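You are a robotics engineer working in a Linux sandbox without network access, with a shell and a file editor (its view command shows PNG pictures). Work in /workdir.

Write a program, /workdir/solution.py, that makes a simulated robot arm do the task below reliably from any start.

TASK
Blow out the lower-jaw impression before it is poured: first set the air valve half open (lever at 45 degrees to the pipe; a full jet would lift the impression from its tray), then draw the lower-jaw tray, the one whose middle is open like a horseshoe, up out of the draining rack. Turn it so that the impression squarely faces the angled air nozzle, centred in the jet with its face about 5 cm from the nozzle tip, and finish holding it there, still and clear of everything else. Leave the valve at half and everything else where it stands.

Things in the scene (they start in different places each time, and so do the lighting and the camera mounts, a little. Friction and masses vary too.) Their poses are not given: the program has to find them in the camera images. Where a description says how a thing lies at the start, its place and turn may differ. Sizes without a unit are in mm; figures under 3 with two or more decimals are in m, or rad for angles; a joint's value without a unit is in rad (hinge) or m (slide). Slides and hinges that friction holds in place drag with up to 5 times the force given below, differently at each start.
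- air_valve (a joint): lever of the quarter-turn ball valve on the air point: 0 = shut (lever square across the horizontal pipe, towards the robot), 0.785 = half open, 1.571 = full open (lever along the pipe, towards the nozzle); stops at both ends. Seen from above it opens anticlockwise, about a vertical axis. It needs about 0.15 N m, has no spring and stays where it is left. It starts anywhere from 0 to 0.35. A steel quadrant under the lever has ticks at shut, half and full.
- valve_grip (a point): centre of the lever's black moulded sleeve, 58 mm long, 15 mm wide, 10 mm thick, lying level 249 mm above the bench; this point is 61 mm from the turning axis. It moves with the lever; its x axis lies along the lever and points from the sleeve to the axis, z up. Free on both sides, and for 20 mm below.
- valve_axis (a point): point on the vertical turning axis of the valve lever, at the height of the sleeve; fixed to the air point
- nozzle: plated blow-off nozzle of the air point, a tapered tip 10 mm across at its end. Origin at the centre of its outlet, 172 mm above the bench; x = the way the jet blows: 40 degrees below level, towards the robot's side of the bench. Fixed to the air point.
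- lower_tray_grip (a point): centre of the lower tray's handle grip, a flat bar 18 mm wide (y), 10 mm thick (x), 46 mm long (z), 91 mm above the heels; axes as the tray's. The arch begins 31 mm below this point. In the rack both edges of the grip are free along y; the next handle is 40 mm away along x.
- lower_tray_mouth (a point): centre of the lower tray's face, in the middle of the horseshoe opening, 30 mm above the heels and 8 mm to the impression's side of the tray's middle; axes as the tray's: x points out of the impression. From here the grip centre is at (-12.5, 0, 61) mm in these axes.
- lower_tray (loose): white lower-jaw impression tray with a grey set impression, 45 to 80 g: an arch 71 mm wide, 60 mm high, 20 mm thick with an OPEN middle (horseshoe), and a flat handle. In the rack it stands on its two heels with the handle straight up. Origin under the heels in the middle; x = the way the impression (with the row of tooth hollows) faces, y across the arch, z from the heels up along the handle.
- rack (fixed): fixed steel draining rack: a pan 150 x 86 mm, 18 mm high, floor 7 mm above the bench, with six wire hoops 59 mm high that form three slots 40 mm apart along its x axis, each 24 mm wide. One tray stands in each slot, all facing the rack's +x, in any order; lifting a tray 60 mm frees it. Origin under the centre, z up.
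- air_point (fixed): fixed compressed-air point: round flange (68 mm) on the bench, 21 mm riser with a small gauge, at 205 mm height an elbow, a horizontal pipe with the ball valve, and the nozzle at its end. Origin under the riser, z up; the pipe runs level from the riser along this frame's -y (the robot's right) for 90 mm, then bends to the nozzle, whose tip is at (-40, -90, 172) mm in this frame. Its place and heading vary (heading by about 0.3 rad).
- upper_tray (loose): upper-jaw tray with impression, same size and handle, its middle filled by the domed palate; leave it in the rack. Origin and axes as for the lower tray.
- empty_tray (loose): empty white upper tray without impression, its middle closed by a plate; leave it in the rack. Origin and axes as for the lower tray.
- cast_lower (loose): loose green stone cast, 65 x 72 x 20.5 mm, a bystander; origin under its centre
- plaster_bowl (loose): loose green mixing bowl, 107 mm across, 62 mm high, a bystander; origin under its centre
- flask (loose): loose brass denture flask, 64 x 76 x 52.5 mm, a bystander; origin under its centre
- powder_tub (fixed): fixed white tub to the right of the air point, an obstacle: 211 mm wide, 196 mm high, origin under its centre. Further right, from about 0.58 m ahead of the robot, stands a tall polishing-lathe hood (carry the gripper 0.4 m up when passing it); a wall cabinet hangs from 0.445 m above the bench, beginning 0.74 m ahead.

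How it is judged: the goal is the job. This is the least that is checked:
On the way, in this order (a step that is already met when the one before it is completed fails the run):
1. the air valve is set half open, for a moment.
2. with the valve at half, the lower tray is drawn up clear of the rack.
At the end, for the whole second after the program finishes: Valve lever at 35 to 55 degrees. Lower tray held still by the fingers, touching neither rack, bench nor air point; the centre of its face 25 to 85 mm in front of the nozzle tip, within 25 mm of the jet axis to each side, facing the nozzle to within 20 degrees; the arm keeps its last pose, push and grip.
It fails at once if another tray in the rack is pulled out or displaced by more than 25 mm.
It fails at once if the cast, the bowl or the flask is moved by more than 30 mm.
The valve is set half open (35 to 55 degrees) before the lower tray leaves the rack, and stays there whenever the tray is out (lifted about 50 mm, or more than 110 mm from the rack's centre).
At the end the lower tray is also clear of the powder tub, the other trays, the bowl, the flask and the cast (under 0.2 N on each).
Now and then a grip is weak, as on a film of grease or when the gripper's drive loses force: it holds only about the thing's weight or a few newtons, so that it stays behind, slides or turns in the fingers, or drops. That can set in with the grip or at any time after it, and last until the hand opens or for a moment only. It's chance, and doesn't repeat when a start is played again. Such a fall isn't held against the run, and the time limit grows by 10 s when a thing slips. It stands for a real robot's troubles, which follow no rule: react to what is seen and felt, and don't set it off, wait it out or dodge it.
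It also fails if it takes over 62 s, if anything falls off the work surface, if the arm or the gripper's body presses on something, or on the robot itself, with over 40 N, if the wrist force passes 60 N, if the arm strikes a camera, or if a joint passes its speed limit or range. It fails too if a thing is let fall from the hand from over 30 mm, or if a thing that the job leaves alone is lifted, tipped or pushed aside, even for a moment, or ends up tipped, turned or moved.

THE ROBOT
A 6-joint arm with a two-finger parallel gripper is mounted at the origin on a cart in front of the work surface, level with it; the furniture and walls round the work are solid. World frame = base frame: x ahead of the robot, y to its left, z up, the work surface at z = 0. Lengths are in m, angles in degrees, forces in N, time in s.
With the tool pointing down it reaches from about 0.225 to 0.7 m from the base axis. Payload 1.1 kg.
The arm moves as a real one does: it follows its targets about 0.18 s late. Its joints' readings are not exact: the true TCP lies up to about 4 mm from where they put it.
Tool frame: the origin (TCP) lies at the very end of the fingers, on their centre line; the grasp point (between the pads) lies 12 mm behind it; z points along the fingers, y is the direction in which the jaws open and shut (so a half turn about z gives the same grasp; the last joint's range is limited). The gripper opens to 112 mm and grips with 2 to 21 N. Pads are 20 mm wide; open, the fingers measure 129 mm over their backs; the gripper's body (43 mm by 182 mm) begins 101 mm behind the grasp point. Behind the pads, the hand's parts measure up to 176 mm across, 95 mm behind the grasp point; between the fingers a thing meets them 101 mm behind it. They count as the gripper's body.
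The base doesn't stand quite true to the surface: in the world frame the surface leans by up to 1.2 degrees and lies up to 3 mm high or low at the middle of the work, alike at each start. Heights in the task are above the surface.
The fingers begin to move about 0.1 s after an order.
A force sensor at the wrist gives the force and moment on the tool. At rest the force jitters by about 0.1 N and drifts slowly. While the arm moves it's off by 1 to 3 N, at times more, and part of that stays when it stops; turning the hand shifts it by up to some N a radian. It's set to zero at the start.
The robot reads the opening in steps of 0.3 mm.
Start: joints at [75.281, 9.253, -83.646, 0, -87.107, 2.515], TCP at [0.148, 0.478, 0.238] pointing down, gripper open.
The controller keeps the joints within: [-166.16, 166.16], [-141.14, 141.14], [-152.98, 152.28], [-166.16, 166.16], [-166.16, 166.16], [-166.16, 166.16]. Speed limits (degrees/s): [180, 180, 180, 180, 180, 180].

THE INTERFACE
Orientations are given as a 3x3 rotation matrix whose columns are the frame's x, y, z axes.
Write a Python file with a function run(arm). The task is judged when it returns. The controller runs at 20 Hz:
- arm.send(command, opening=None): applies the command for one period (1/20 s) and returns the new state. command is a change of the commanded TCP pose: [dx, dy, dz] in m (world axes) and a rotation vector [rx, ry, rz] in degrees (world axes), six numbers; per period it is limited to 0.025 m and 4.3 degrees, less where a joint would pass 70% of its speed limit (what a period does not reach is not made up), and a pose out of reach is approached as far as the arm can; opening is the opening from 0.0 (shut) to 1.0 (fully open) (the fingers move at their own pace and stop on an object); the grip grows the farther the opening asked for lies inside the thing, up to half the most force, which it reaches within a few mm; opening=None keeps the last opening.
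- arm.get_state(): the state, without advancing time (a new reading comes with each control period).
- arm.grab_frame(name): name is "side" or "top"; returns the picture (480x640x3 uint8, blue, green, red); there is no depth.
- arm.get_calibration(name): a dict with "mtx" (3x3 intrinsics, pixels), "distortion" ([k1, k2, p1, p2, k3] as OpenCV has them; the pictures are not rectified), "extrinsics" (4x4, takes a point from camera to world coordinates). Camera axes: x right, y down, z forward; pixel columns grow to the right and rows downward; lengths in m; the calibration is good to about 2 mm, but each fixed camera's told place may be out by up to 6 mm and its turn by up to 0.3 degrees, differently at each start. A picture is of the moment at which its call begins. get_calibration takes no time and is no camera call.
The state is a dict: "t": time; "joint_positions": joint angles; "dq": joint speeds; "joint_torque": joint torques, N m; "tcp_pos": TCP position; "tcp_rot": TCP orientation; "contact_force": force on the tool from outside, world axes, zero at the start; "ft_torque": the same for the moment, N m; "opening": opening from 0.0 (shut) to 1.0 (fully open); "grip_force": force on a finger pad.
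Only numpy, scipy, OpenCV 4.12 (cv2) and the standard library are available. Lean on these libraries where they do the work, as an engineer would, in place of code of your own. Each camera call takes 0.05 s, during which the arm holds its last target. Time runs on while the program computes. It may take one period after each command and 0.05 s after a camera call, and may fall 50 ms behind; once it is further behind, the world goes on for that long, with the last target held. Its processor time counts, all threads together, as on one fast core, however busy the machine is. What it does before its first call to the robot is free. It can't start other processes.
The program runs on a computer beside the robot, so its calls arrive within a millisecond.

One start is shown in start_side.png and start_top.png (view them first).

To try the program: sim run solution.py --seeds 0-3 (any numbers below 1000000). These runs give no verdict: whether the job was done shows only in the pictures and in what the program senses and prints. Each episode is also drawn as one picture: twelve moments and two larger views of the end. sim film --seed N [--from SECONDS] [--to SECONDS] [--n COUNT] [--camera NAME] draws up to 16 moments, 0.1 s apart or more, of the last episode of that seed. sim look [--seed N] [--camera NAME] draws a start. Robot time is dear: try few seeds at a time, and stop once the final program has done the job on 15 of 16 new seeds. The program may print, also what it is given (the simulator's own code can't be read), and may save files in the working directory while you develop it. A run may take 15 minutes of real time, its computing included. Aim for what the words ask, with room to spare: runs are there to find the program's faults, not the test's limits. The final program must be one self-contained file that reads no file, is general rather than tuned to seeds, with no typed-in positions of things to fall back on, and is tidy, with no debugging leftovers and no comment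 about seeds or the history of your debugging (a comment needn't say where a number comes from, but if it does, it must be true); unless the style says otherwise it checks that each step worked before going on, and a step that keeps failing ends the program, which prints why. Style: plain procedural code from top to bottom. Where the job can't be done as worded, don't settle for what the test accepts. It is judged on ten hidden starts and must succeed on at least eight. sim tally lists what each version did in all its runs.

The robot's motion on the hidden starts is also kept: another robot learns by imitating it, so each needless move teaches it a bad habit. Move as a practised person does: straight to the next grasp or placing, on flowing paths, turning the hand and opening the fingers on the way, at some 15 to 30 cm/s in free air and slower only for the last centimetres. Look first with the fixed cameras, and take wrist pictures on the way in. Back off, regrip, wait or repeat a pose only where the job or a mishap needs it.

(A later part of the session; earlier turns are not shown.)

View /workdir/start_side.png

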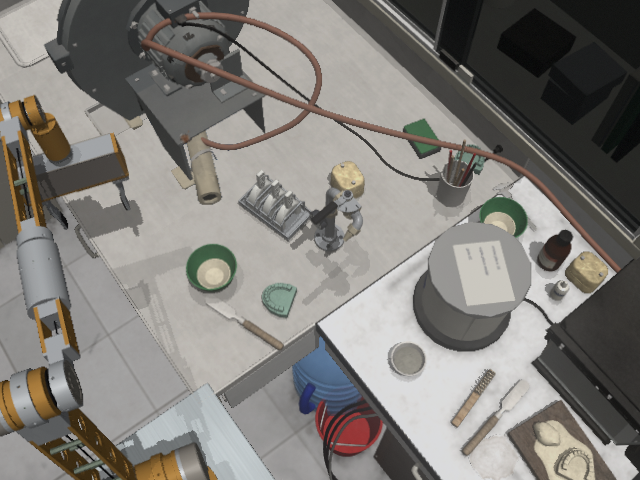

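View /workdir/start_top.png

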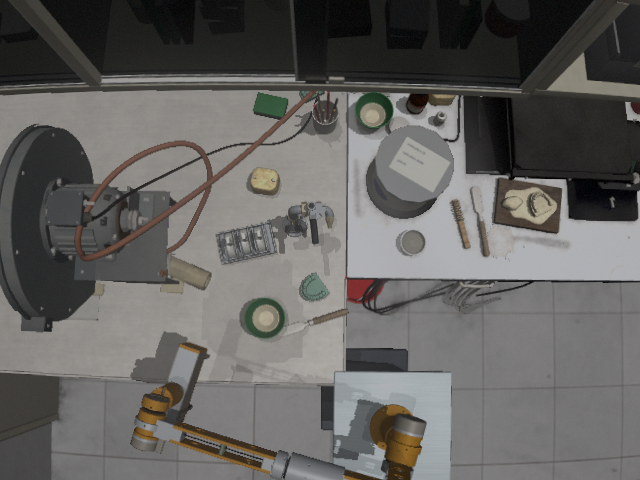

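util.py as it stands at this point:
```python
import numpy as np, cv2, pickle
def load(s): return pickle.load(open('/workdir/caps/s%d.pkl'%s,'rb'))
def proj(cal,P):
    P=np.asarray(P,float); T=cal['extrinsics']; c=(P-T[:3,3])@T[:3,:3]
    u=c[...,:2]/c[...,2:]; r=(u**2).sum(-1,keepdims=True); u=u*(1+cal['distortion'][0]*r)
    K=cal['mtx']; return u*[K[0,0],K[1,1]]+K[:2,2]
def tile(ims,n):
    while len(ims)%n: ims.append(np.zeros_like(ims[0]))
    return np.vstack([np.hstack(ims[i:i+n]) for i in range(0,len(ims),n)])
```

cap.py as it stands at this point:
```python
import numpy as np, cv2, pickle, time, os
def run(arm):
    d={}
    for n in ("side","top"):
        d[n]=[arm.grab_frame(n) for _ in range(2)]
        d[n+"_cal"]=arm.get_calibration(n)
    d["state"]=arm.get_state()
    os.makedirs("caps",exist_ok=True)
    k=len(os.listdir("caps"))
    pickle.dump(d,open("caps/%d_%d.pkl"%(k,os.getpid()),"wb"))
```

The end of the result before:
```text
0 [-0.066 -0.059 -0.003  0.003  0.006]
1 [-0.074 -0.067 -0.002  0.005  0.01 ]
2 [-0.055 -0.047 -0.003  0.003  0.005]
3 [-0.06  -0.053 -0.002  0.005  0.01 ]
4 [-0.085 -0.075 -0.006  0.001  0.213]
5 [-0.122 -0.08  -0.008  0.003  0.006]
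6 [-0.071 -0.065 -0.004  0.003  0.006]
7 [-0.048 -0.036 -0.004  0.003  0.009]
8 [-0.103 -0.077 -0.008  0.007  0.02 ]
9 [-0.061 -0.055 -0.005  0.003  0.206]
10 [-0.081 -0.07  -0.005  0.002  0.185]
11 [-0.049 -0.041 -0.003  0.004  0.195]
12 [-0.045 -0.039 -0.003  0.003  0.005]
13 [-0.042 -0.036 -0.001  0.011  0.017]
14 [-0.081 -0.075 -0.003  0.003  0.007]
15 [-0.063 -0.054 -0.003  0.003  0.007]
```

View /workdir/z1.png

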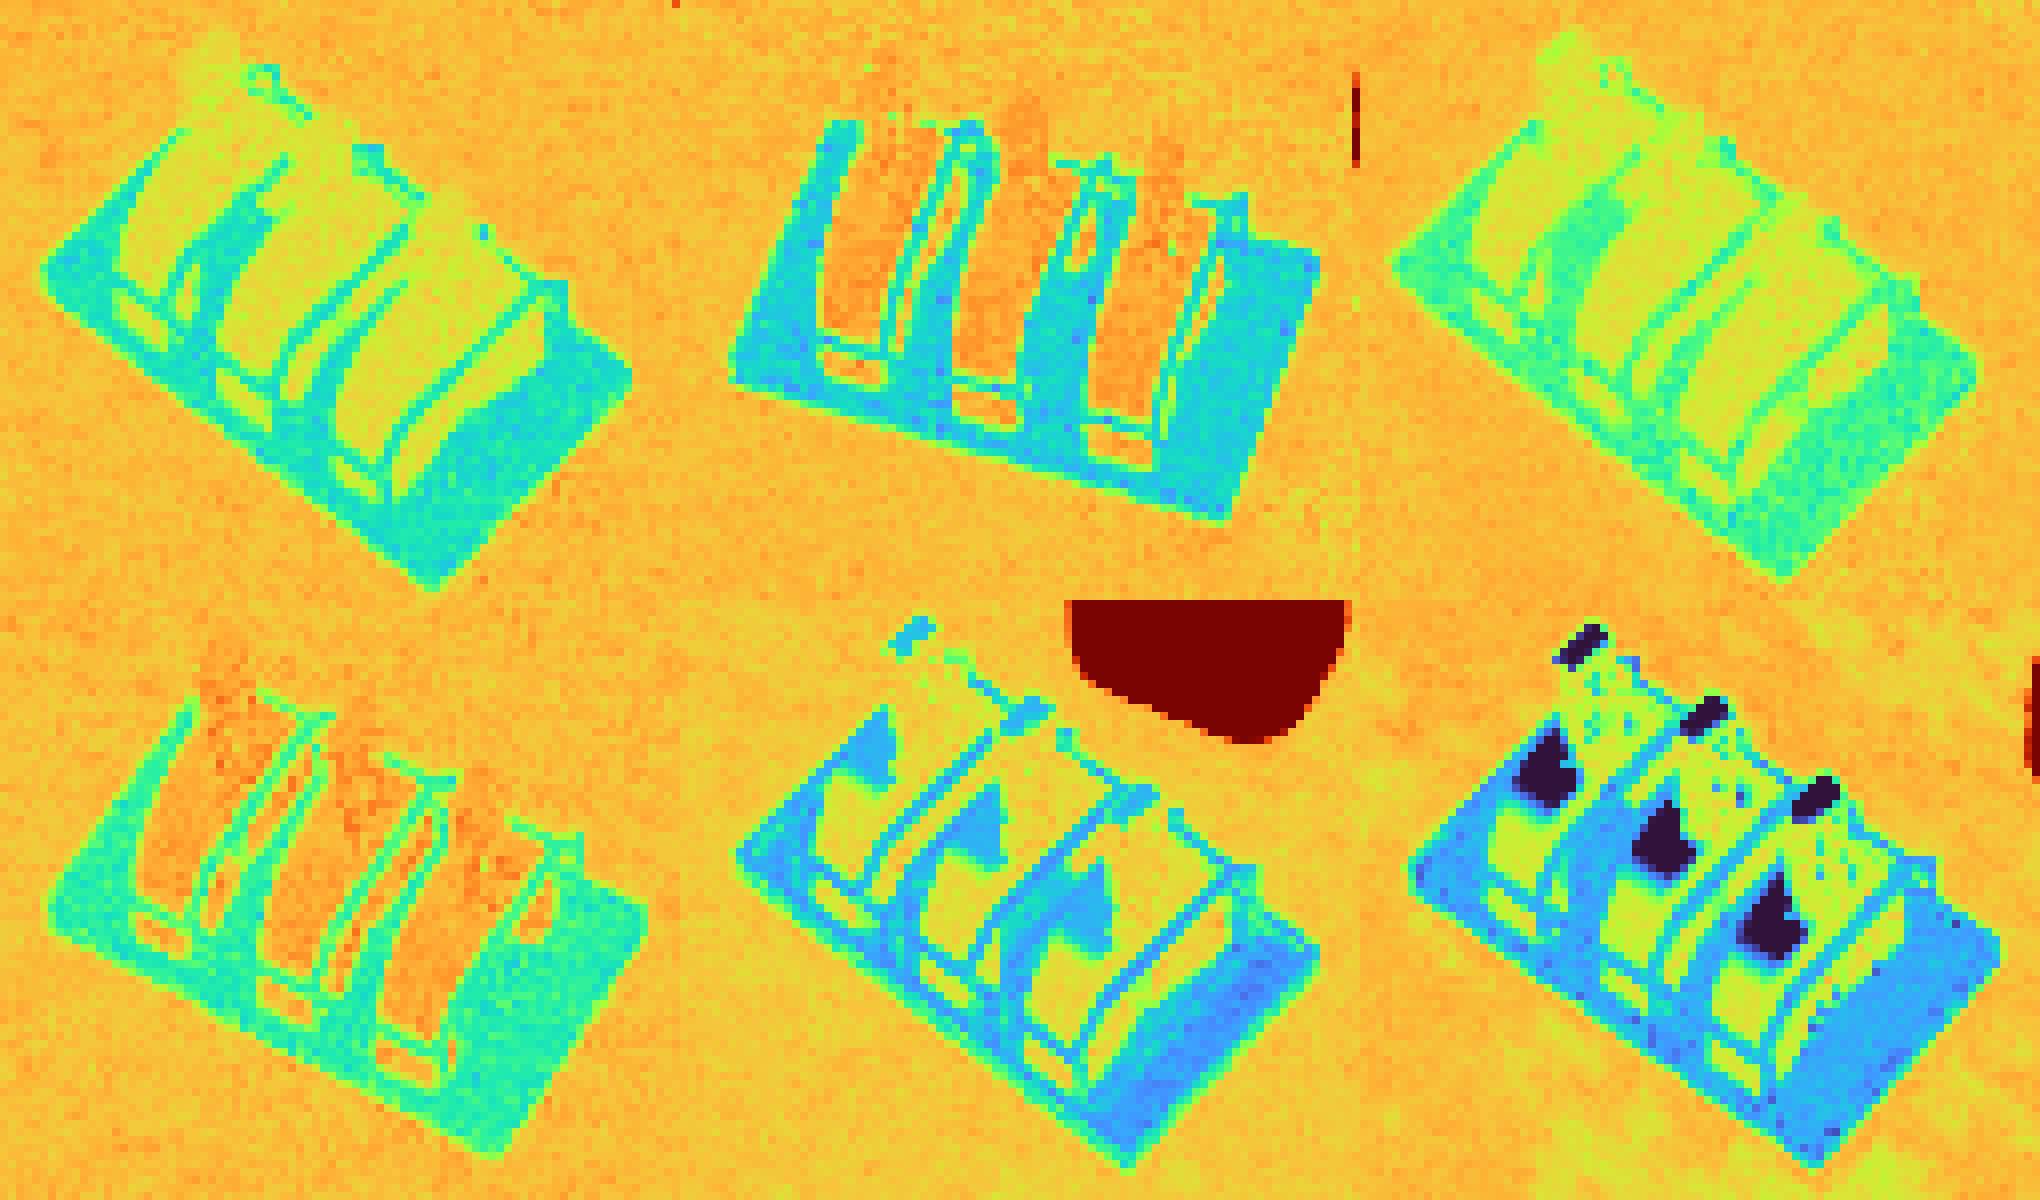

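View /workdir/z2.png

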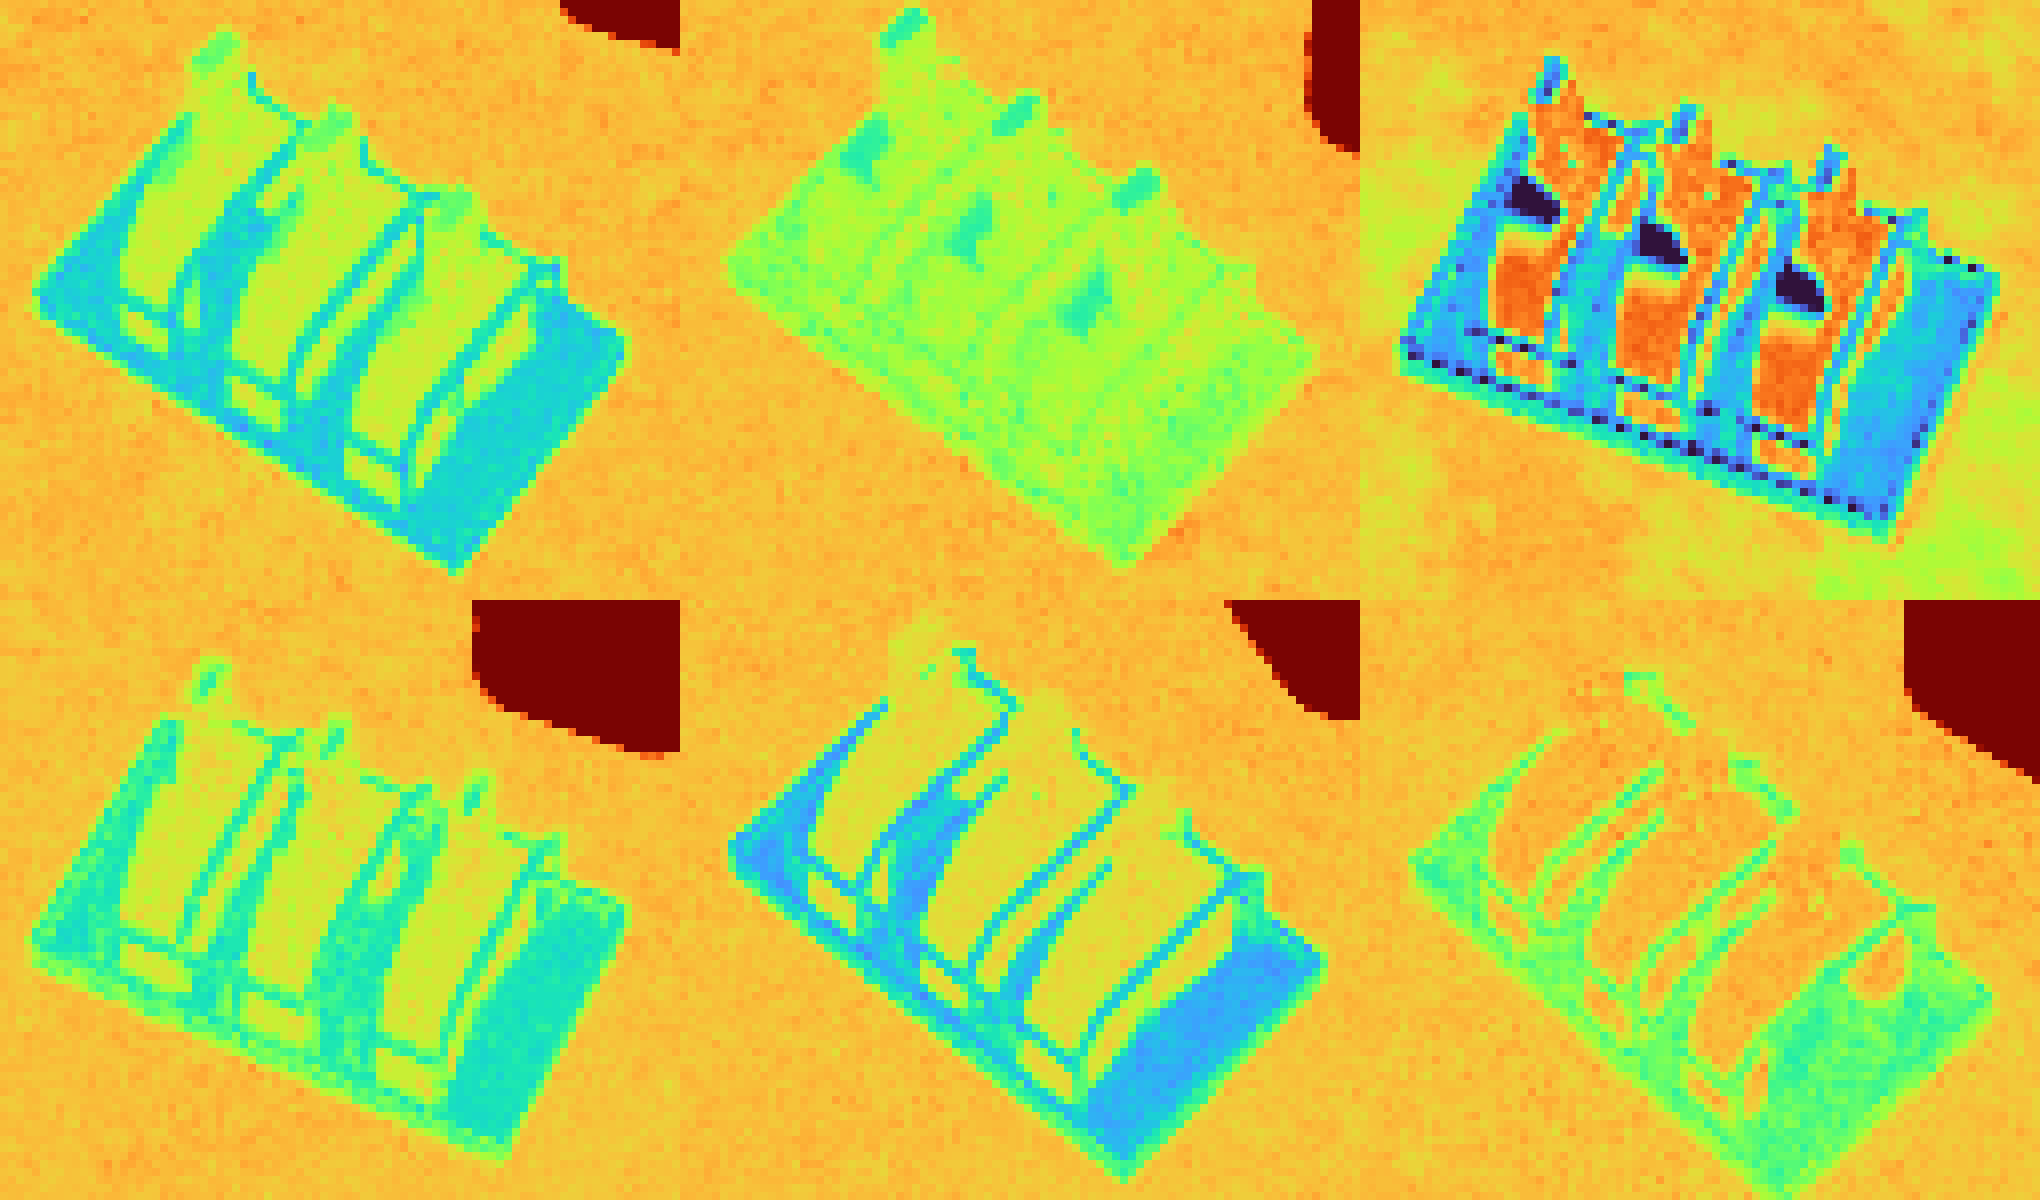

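```bash
cd /workdir; python3 -c "
from util import *
ims=[]
for s in (0,4,7,8):
  for n,(x,y) in (('side',(220,125)),('top',(200,145))):
    d=load(s); im=(d[n][0].astype(float)+d[n][1])/2
    im=im[y:y+150,x:x+200]
    c=np.log((im[...,2]+im[...,1])/2/im[...,0]); c-=np.median(c)
    c=(c+0.12)/0.24*255
    ims.append(cv2.resize(im.astype('uint8'),None,fx=2.5,fy=2.5,interpolation=cv2.INTER_CUBIC))
    ims.append(cv2.resize(cv2.applyColorMap(np.clip(c,0,255).astype('uint8'),cv2.COLORMAP_TURBO),None,fx=2.5,fy=2.5,interpolation=cv2.INTER_NEAREST))
cv2.imwrite('z1.png',tile(ims,4))
d=load(0)
cv2.imwrite('z2.png',np.hstack([cv2.resize(d['side'][0][90:250,0:160],None,fx=6,fy=6,interpolation=cv2.INTER_CUBIC),cv2.resize(d['top'][0][310:470,100:260],None,fx=6,fy=6,interpolation=cv2.INTER_CUBIC)]))
cv2.imwrite('z3.png',np.hstack([load(7)['side'][0],load(10)['side'][0],load(11)['side'][0]]))
"
```

View /workdir/z1.png

View /workdir/z2.png

View /workdir/z3.png

```text
<string>:8: RuntimeWarning: divide by zero encountered in divide
```

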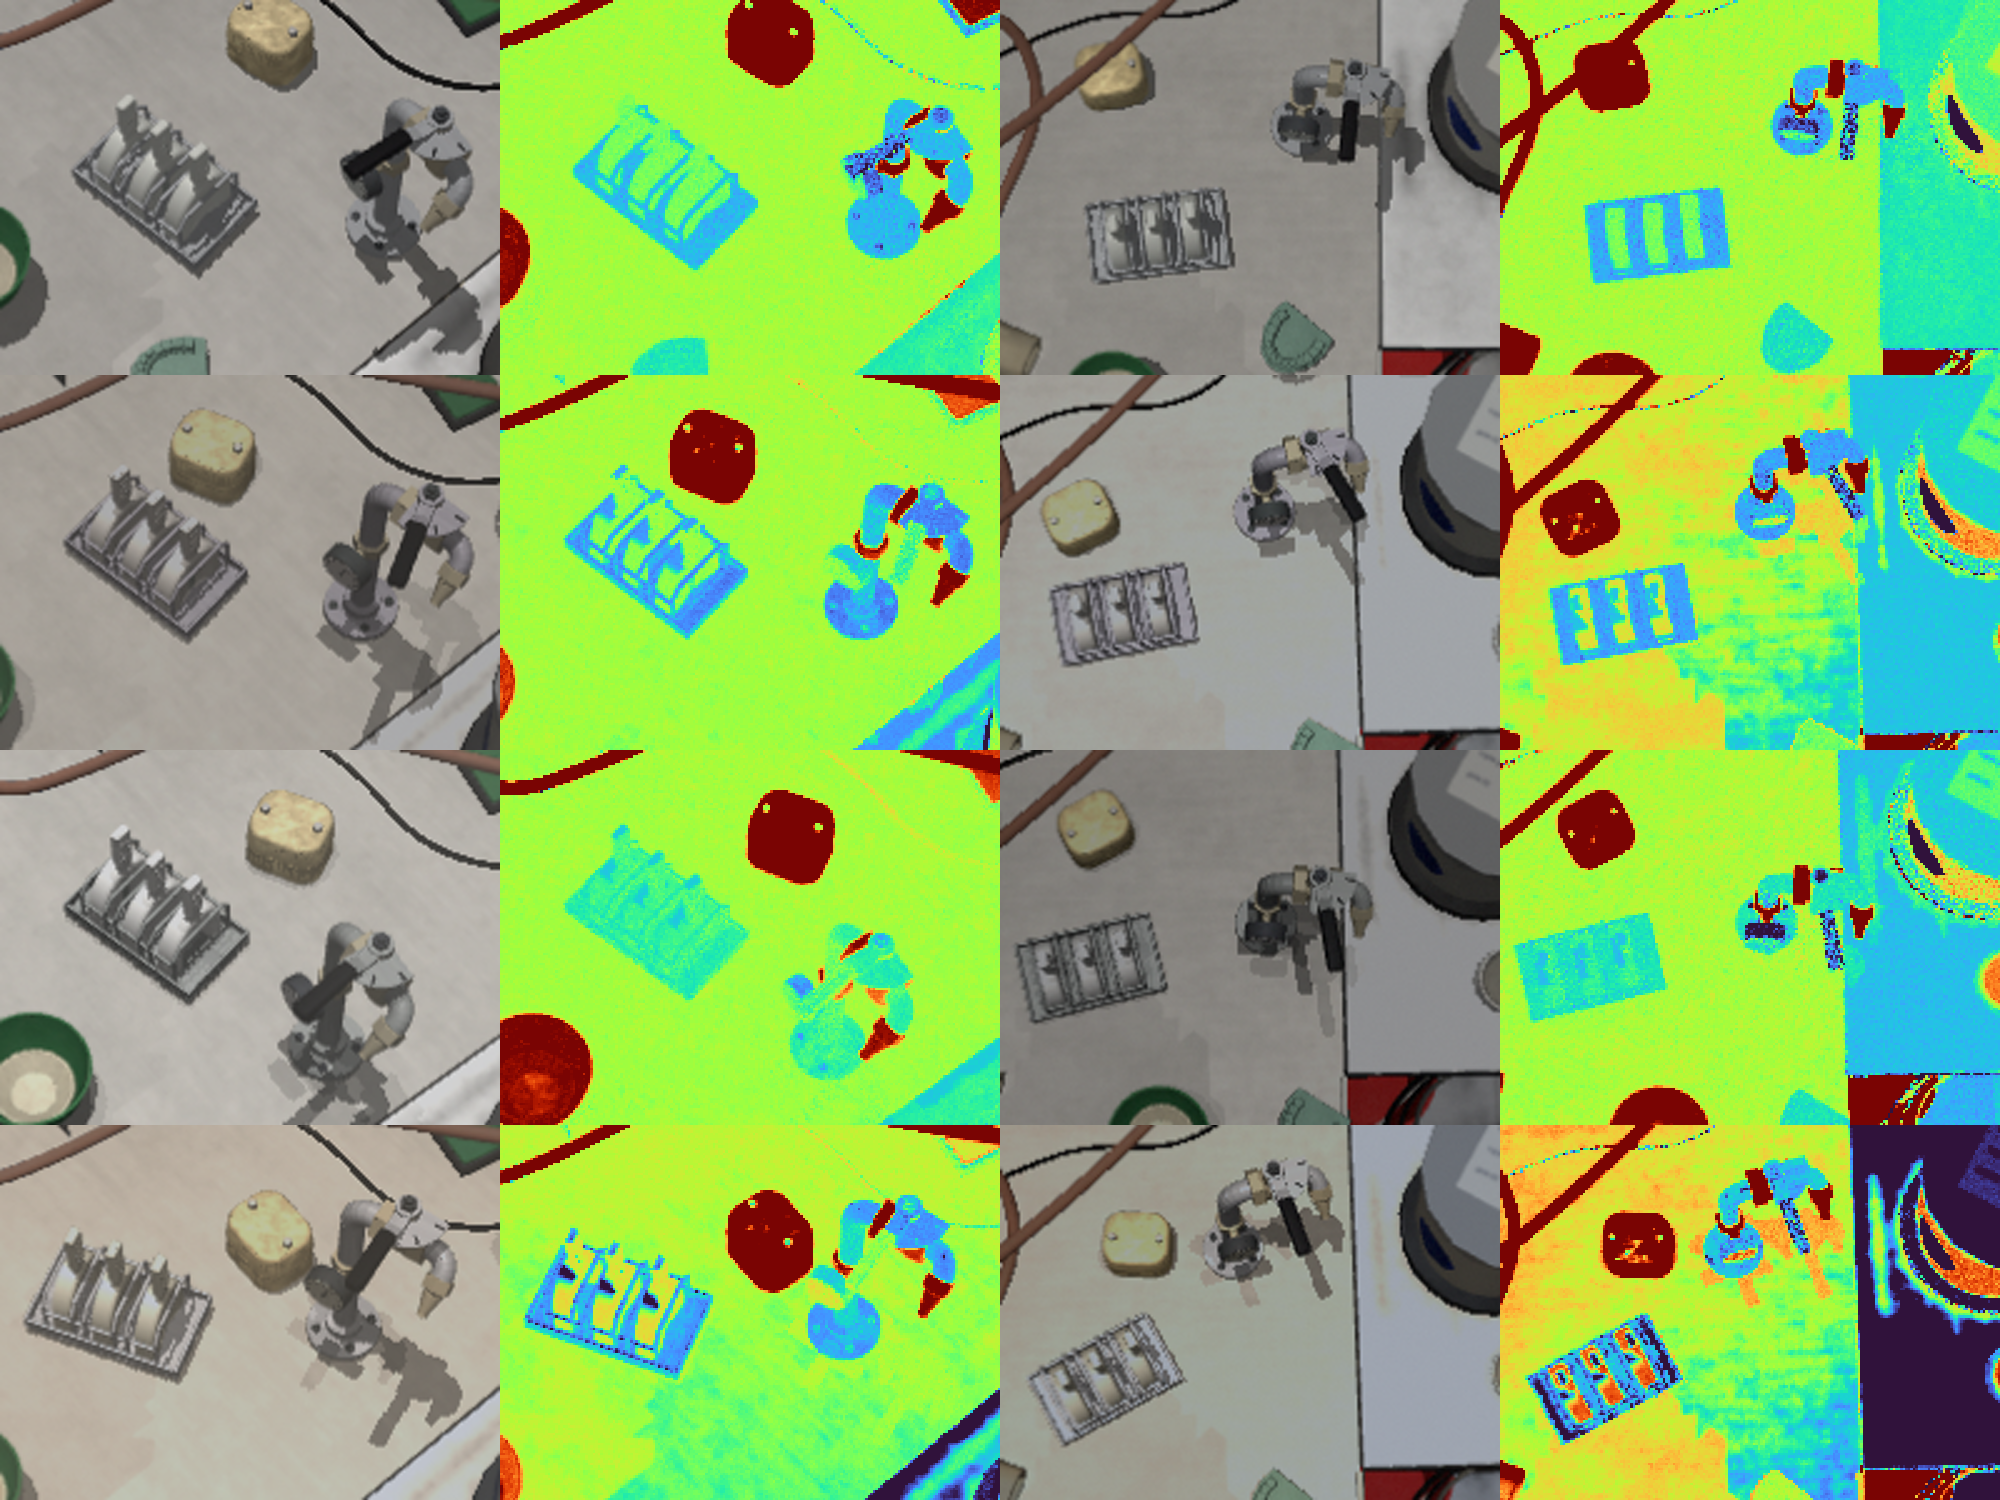

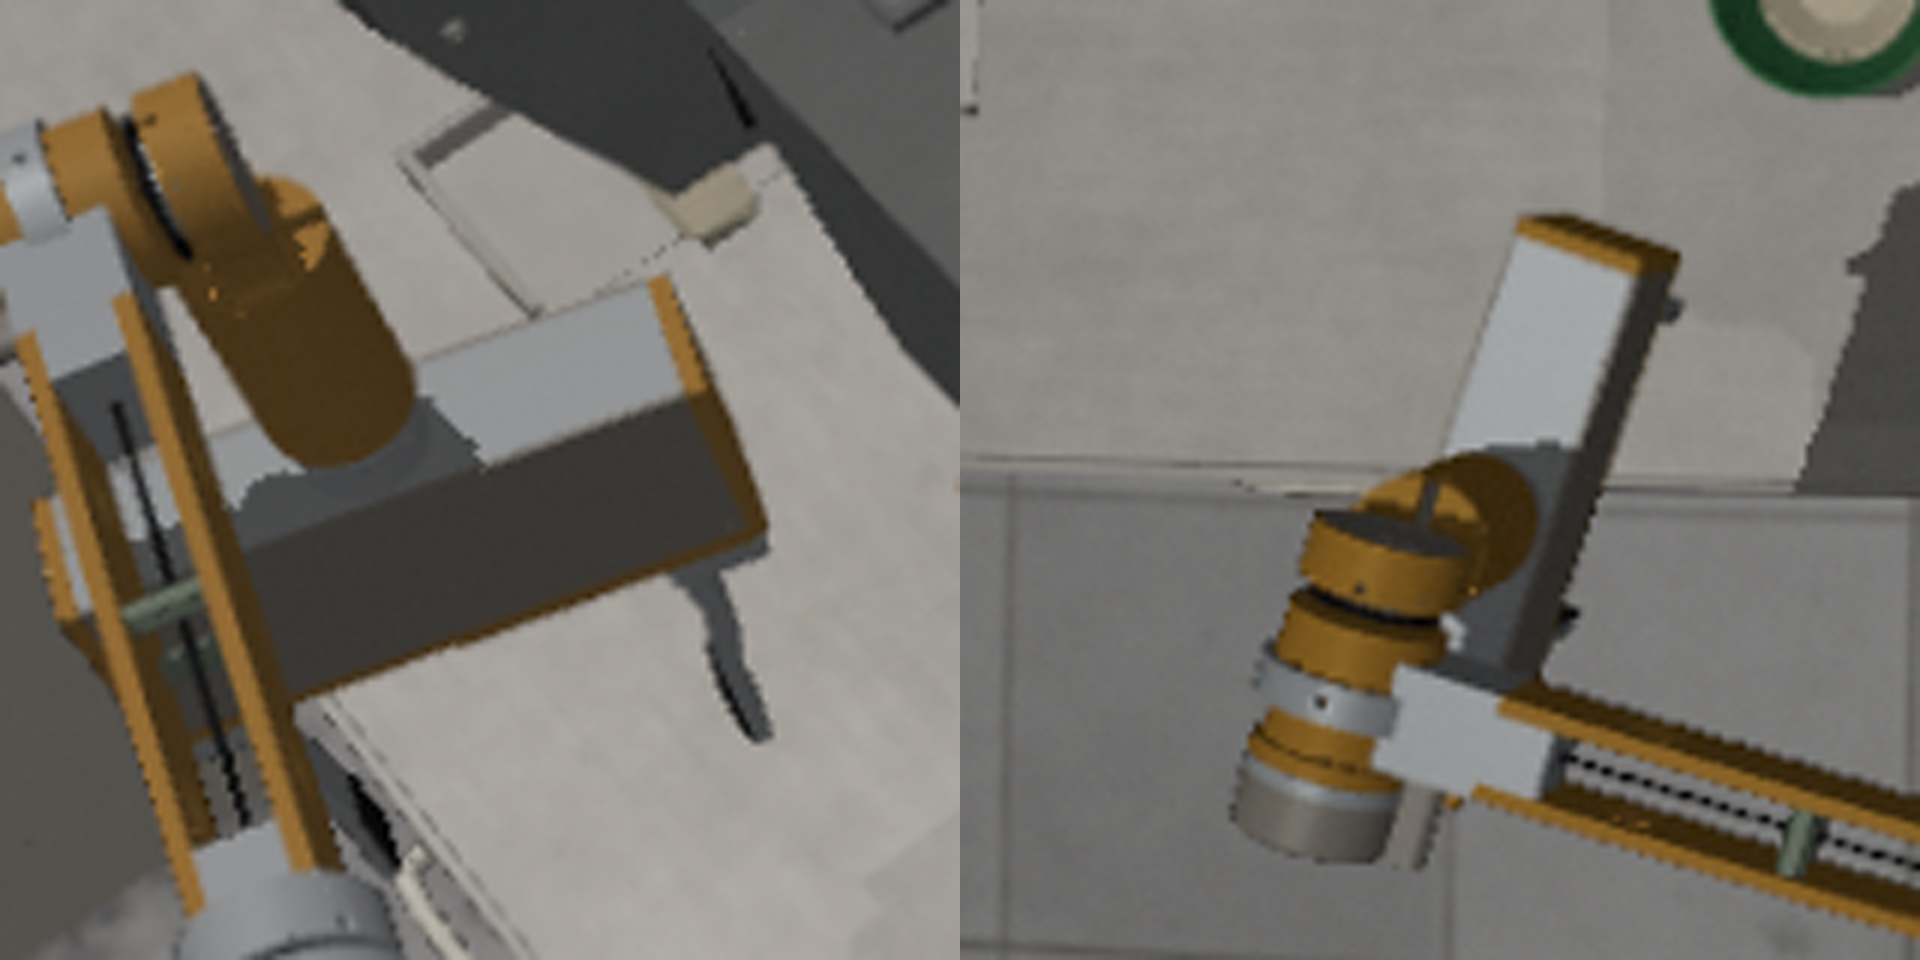

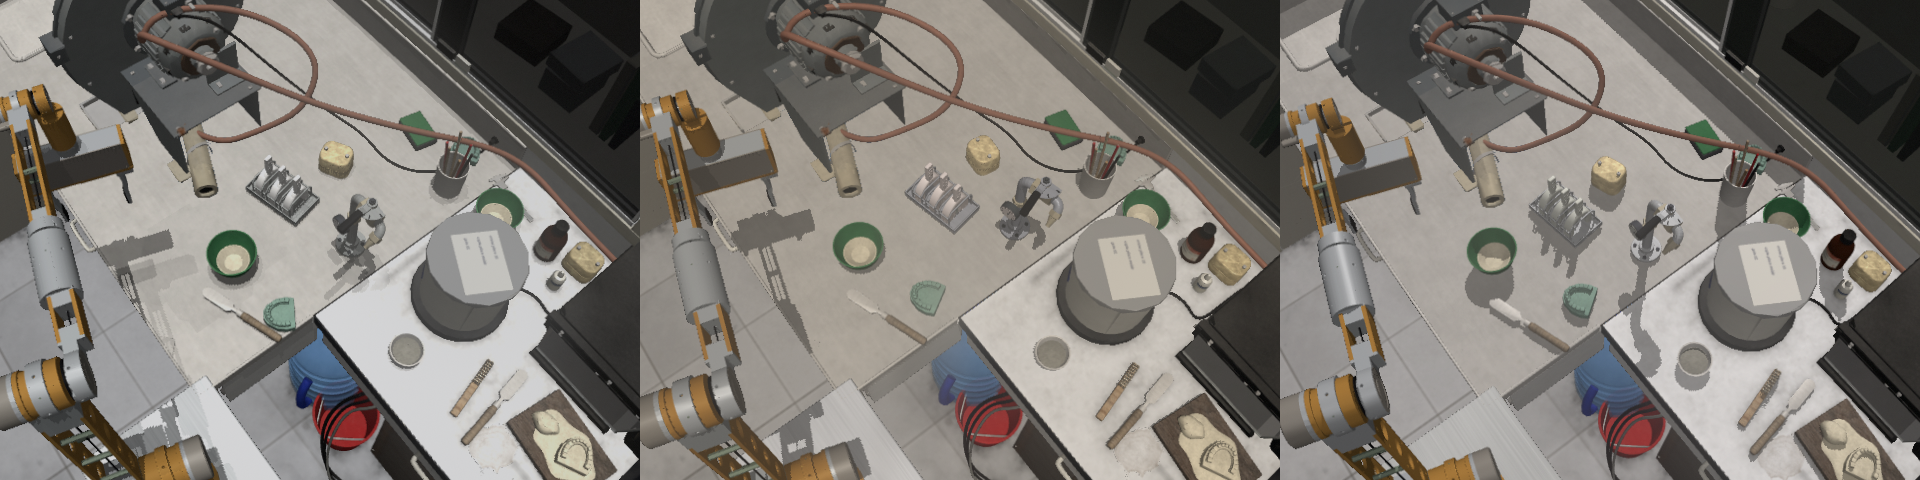

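```bash
cd /workdir; sed -i 's/range(2)/range(4 if n=="side" else 2)/' cap.py; for s in $(seq 16 47); do sim run cap.py --seeds $s >/dev/null; f=$(ls caps/*_*.pkl); mv $f caps/s$s.pkl; done
python3 -c "
from util import *
ims=[];im2=[]
for s in range(16,48):
    d=load(s); im=np.mean(d['side'],0)[135:255,215:385]
    l=np.log(im+1); c1=l[...,2]-l[...,0]; c2=l[...,1]-(l[...,0]+l[...,2])/2
    c1-=np.median(c1);c2-=np.median(c2)
    v=np.dstack([128-c1*1200-c2*800,128+c2*1600,128+c1*1200-c2*800])
    ims.append(cv2.resize(np.clip(v,0,255).astype('uint8'),None,fx=2.8,fy=2.8,interpolation=cv2.INTER_CUBIC))
    im2.append(d['top'][0][125:305,180:420])
cv2.imwrite('z1.png',tile(ims[:16],4));cv2.imwrite('z2.png',tile(ims[16:],4));cv2.imwrite('z3.png',tile(im2,8))
"
```

View /workdir/z1.png

View /workdir/z2.png

View /workdir/z3.png

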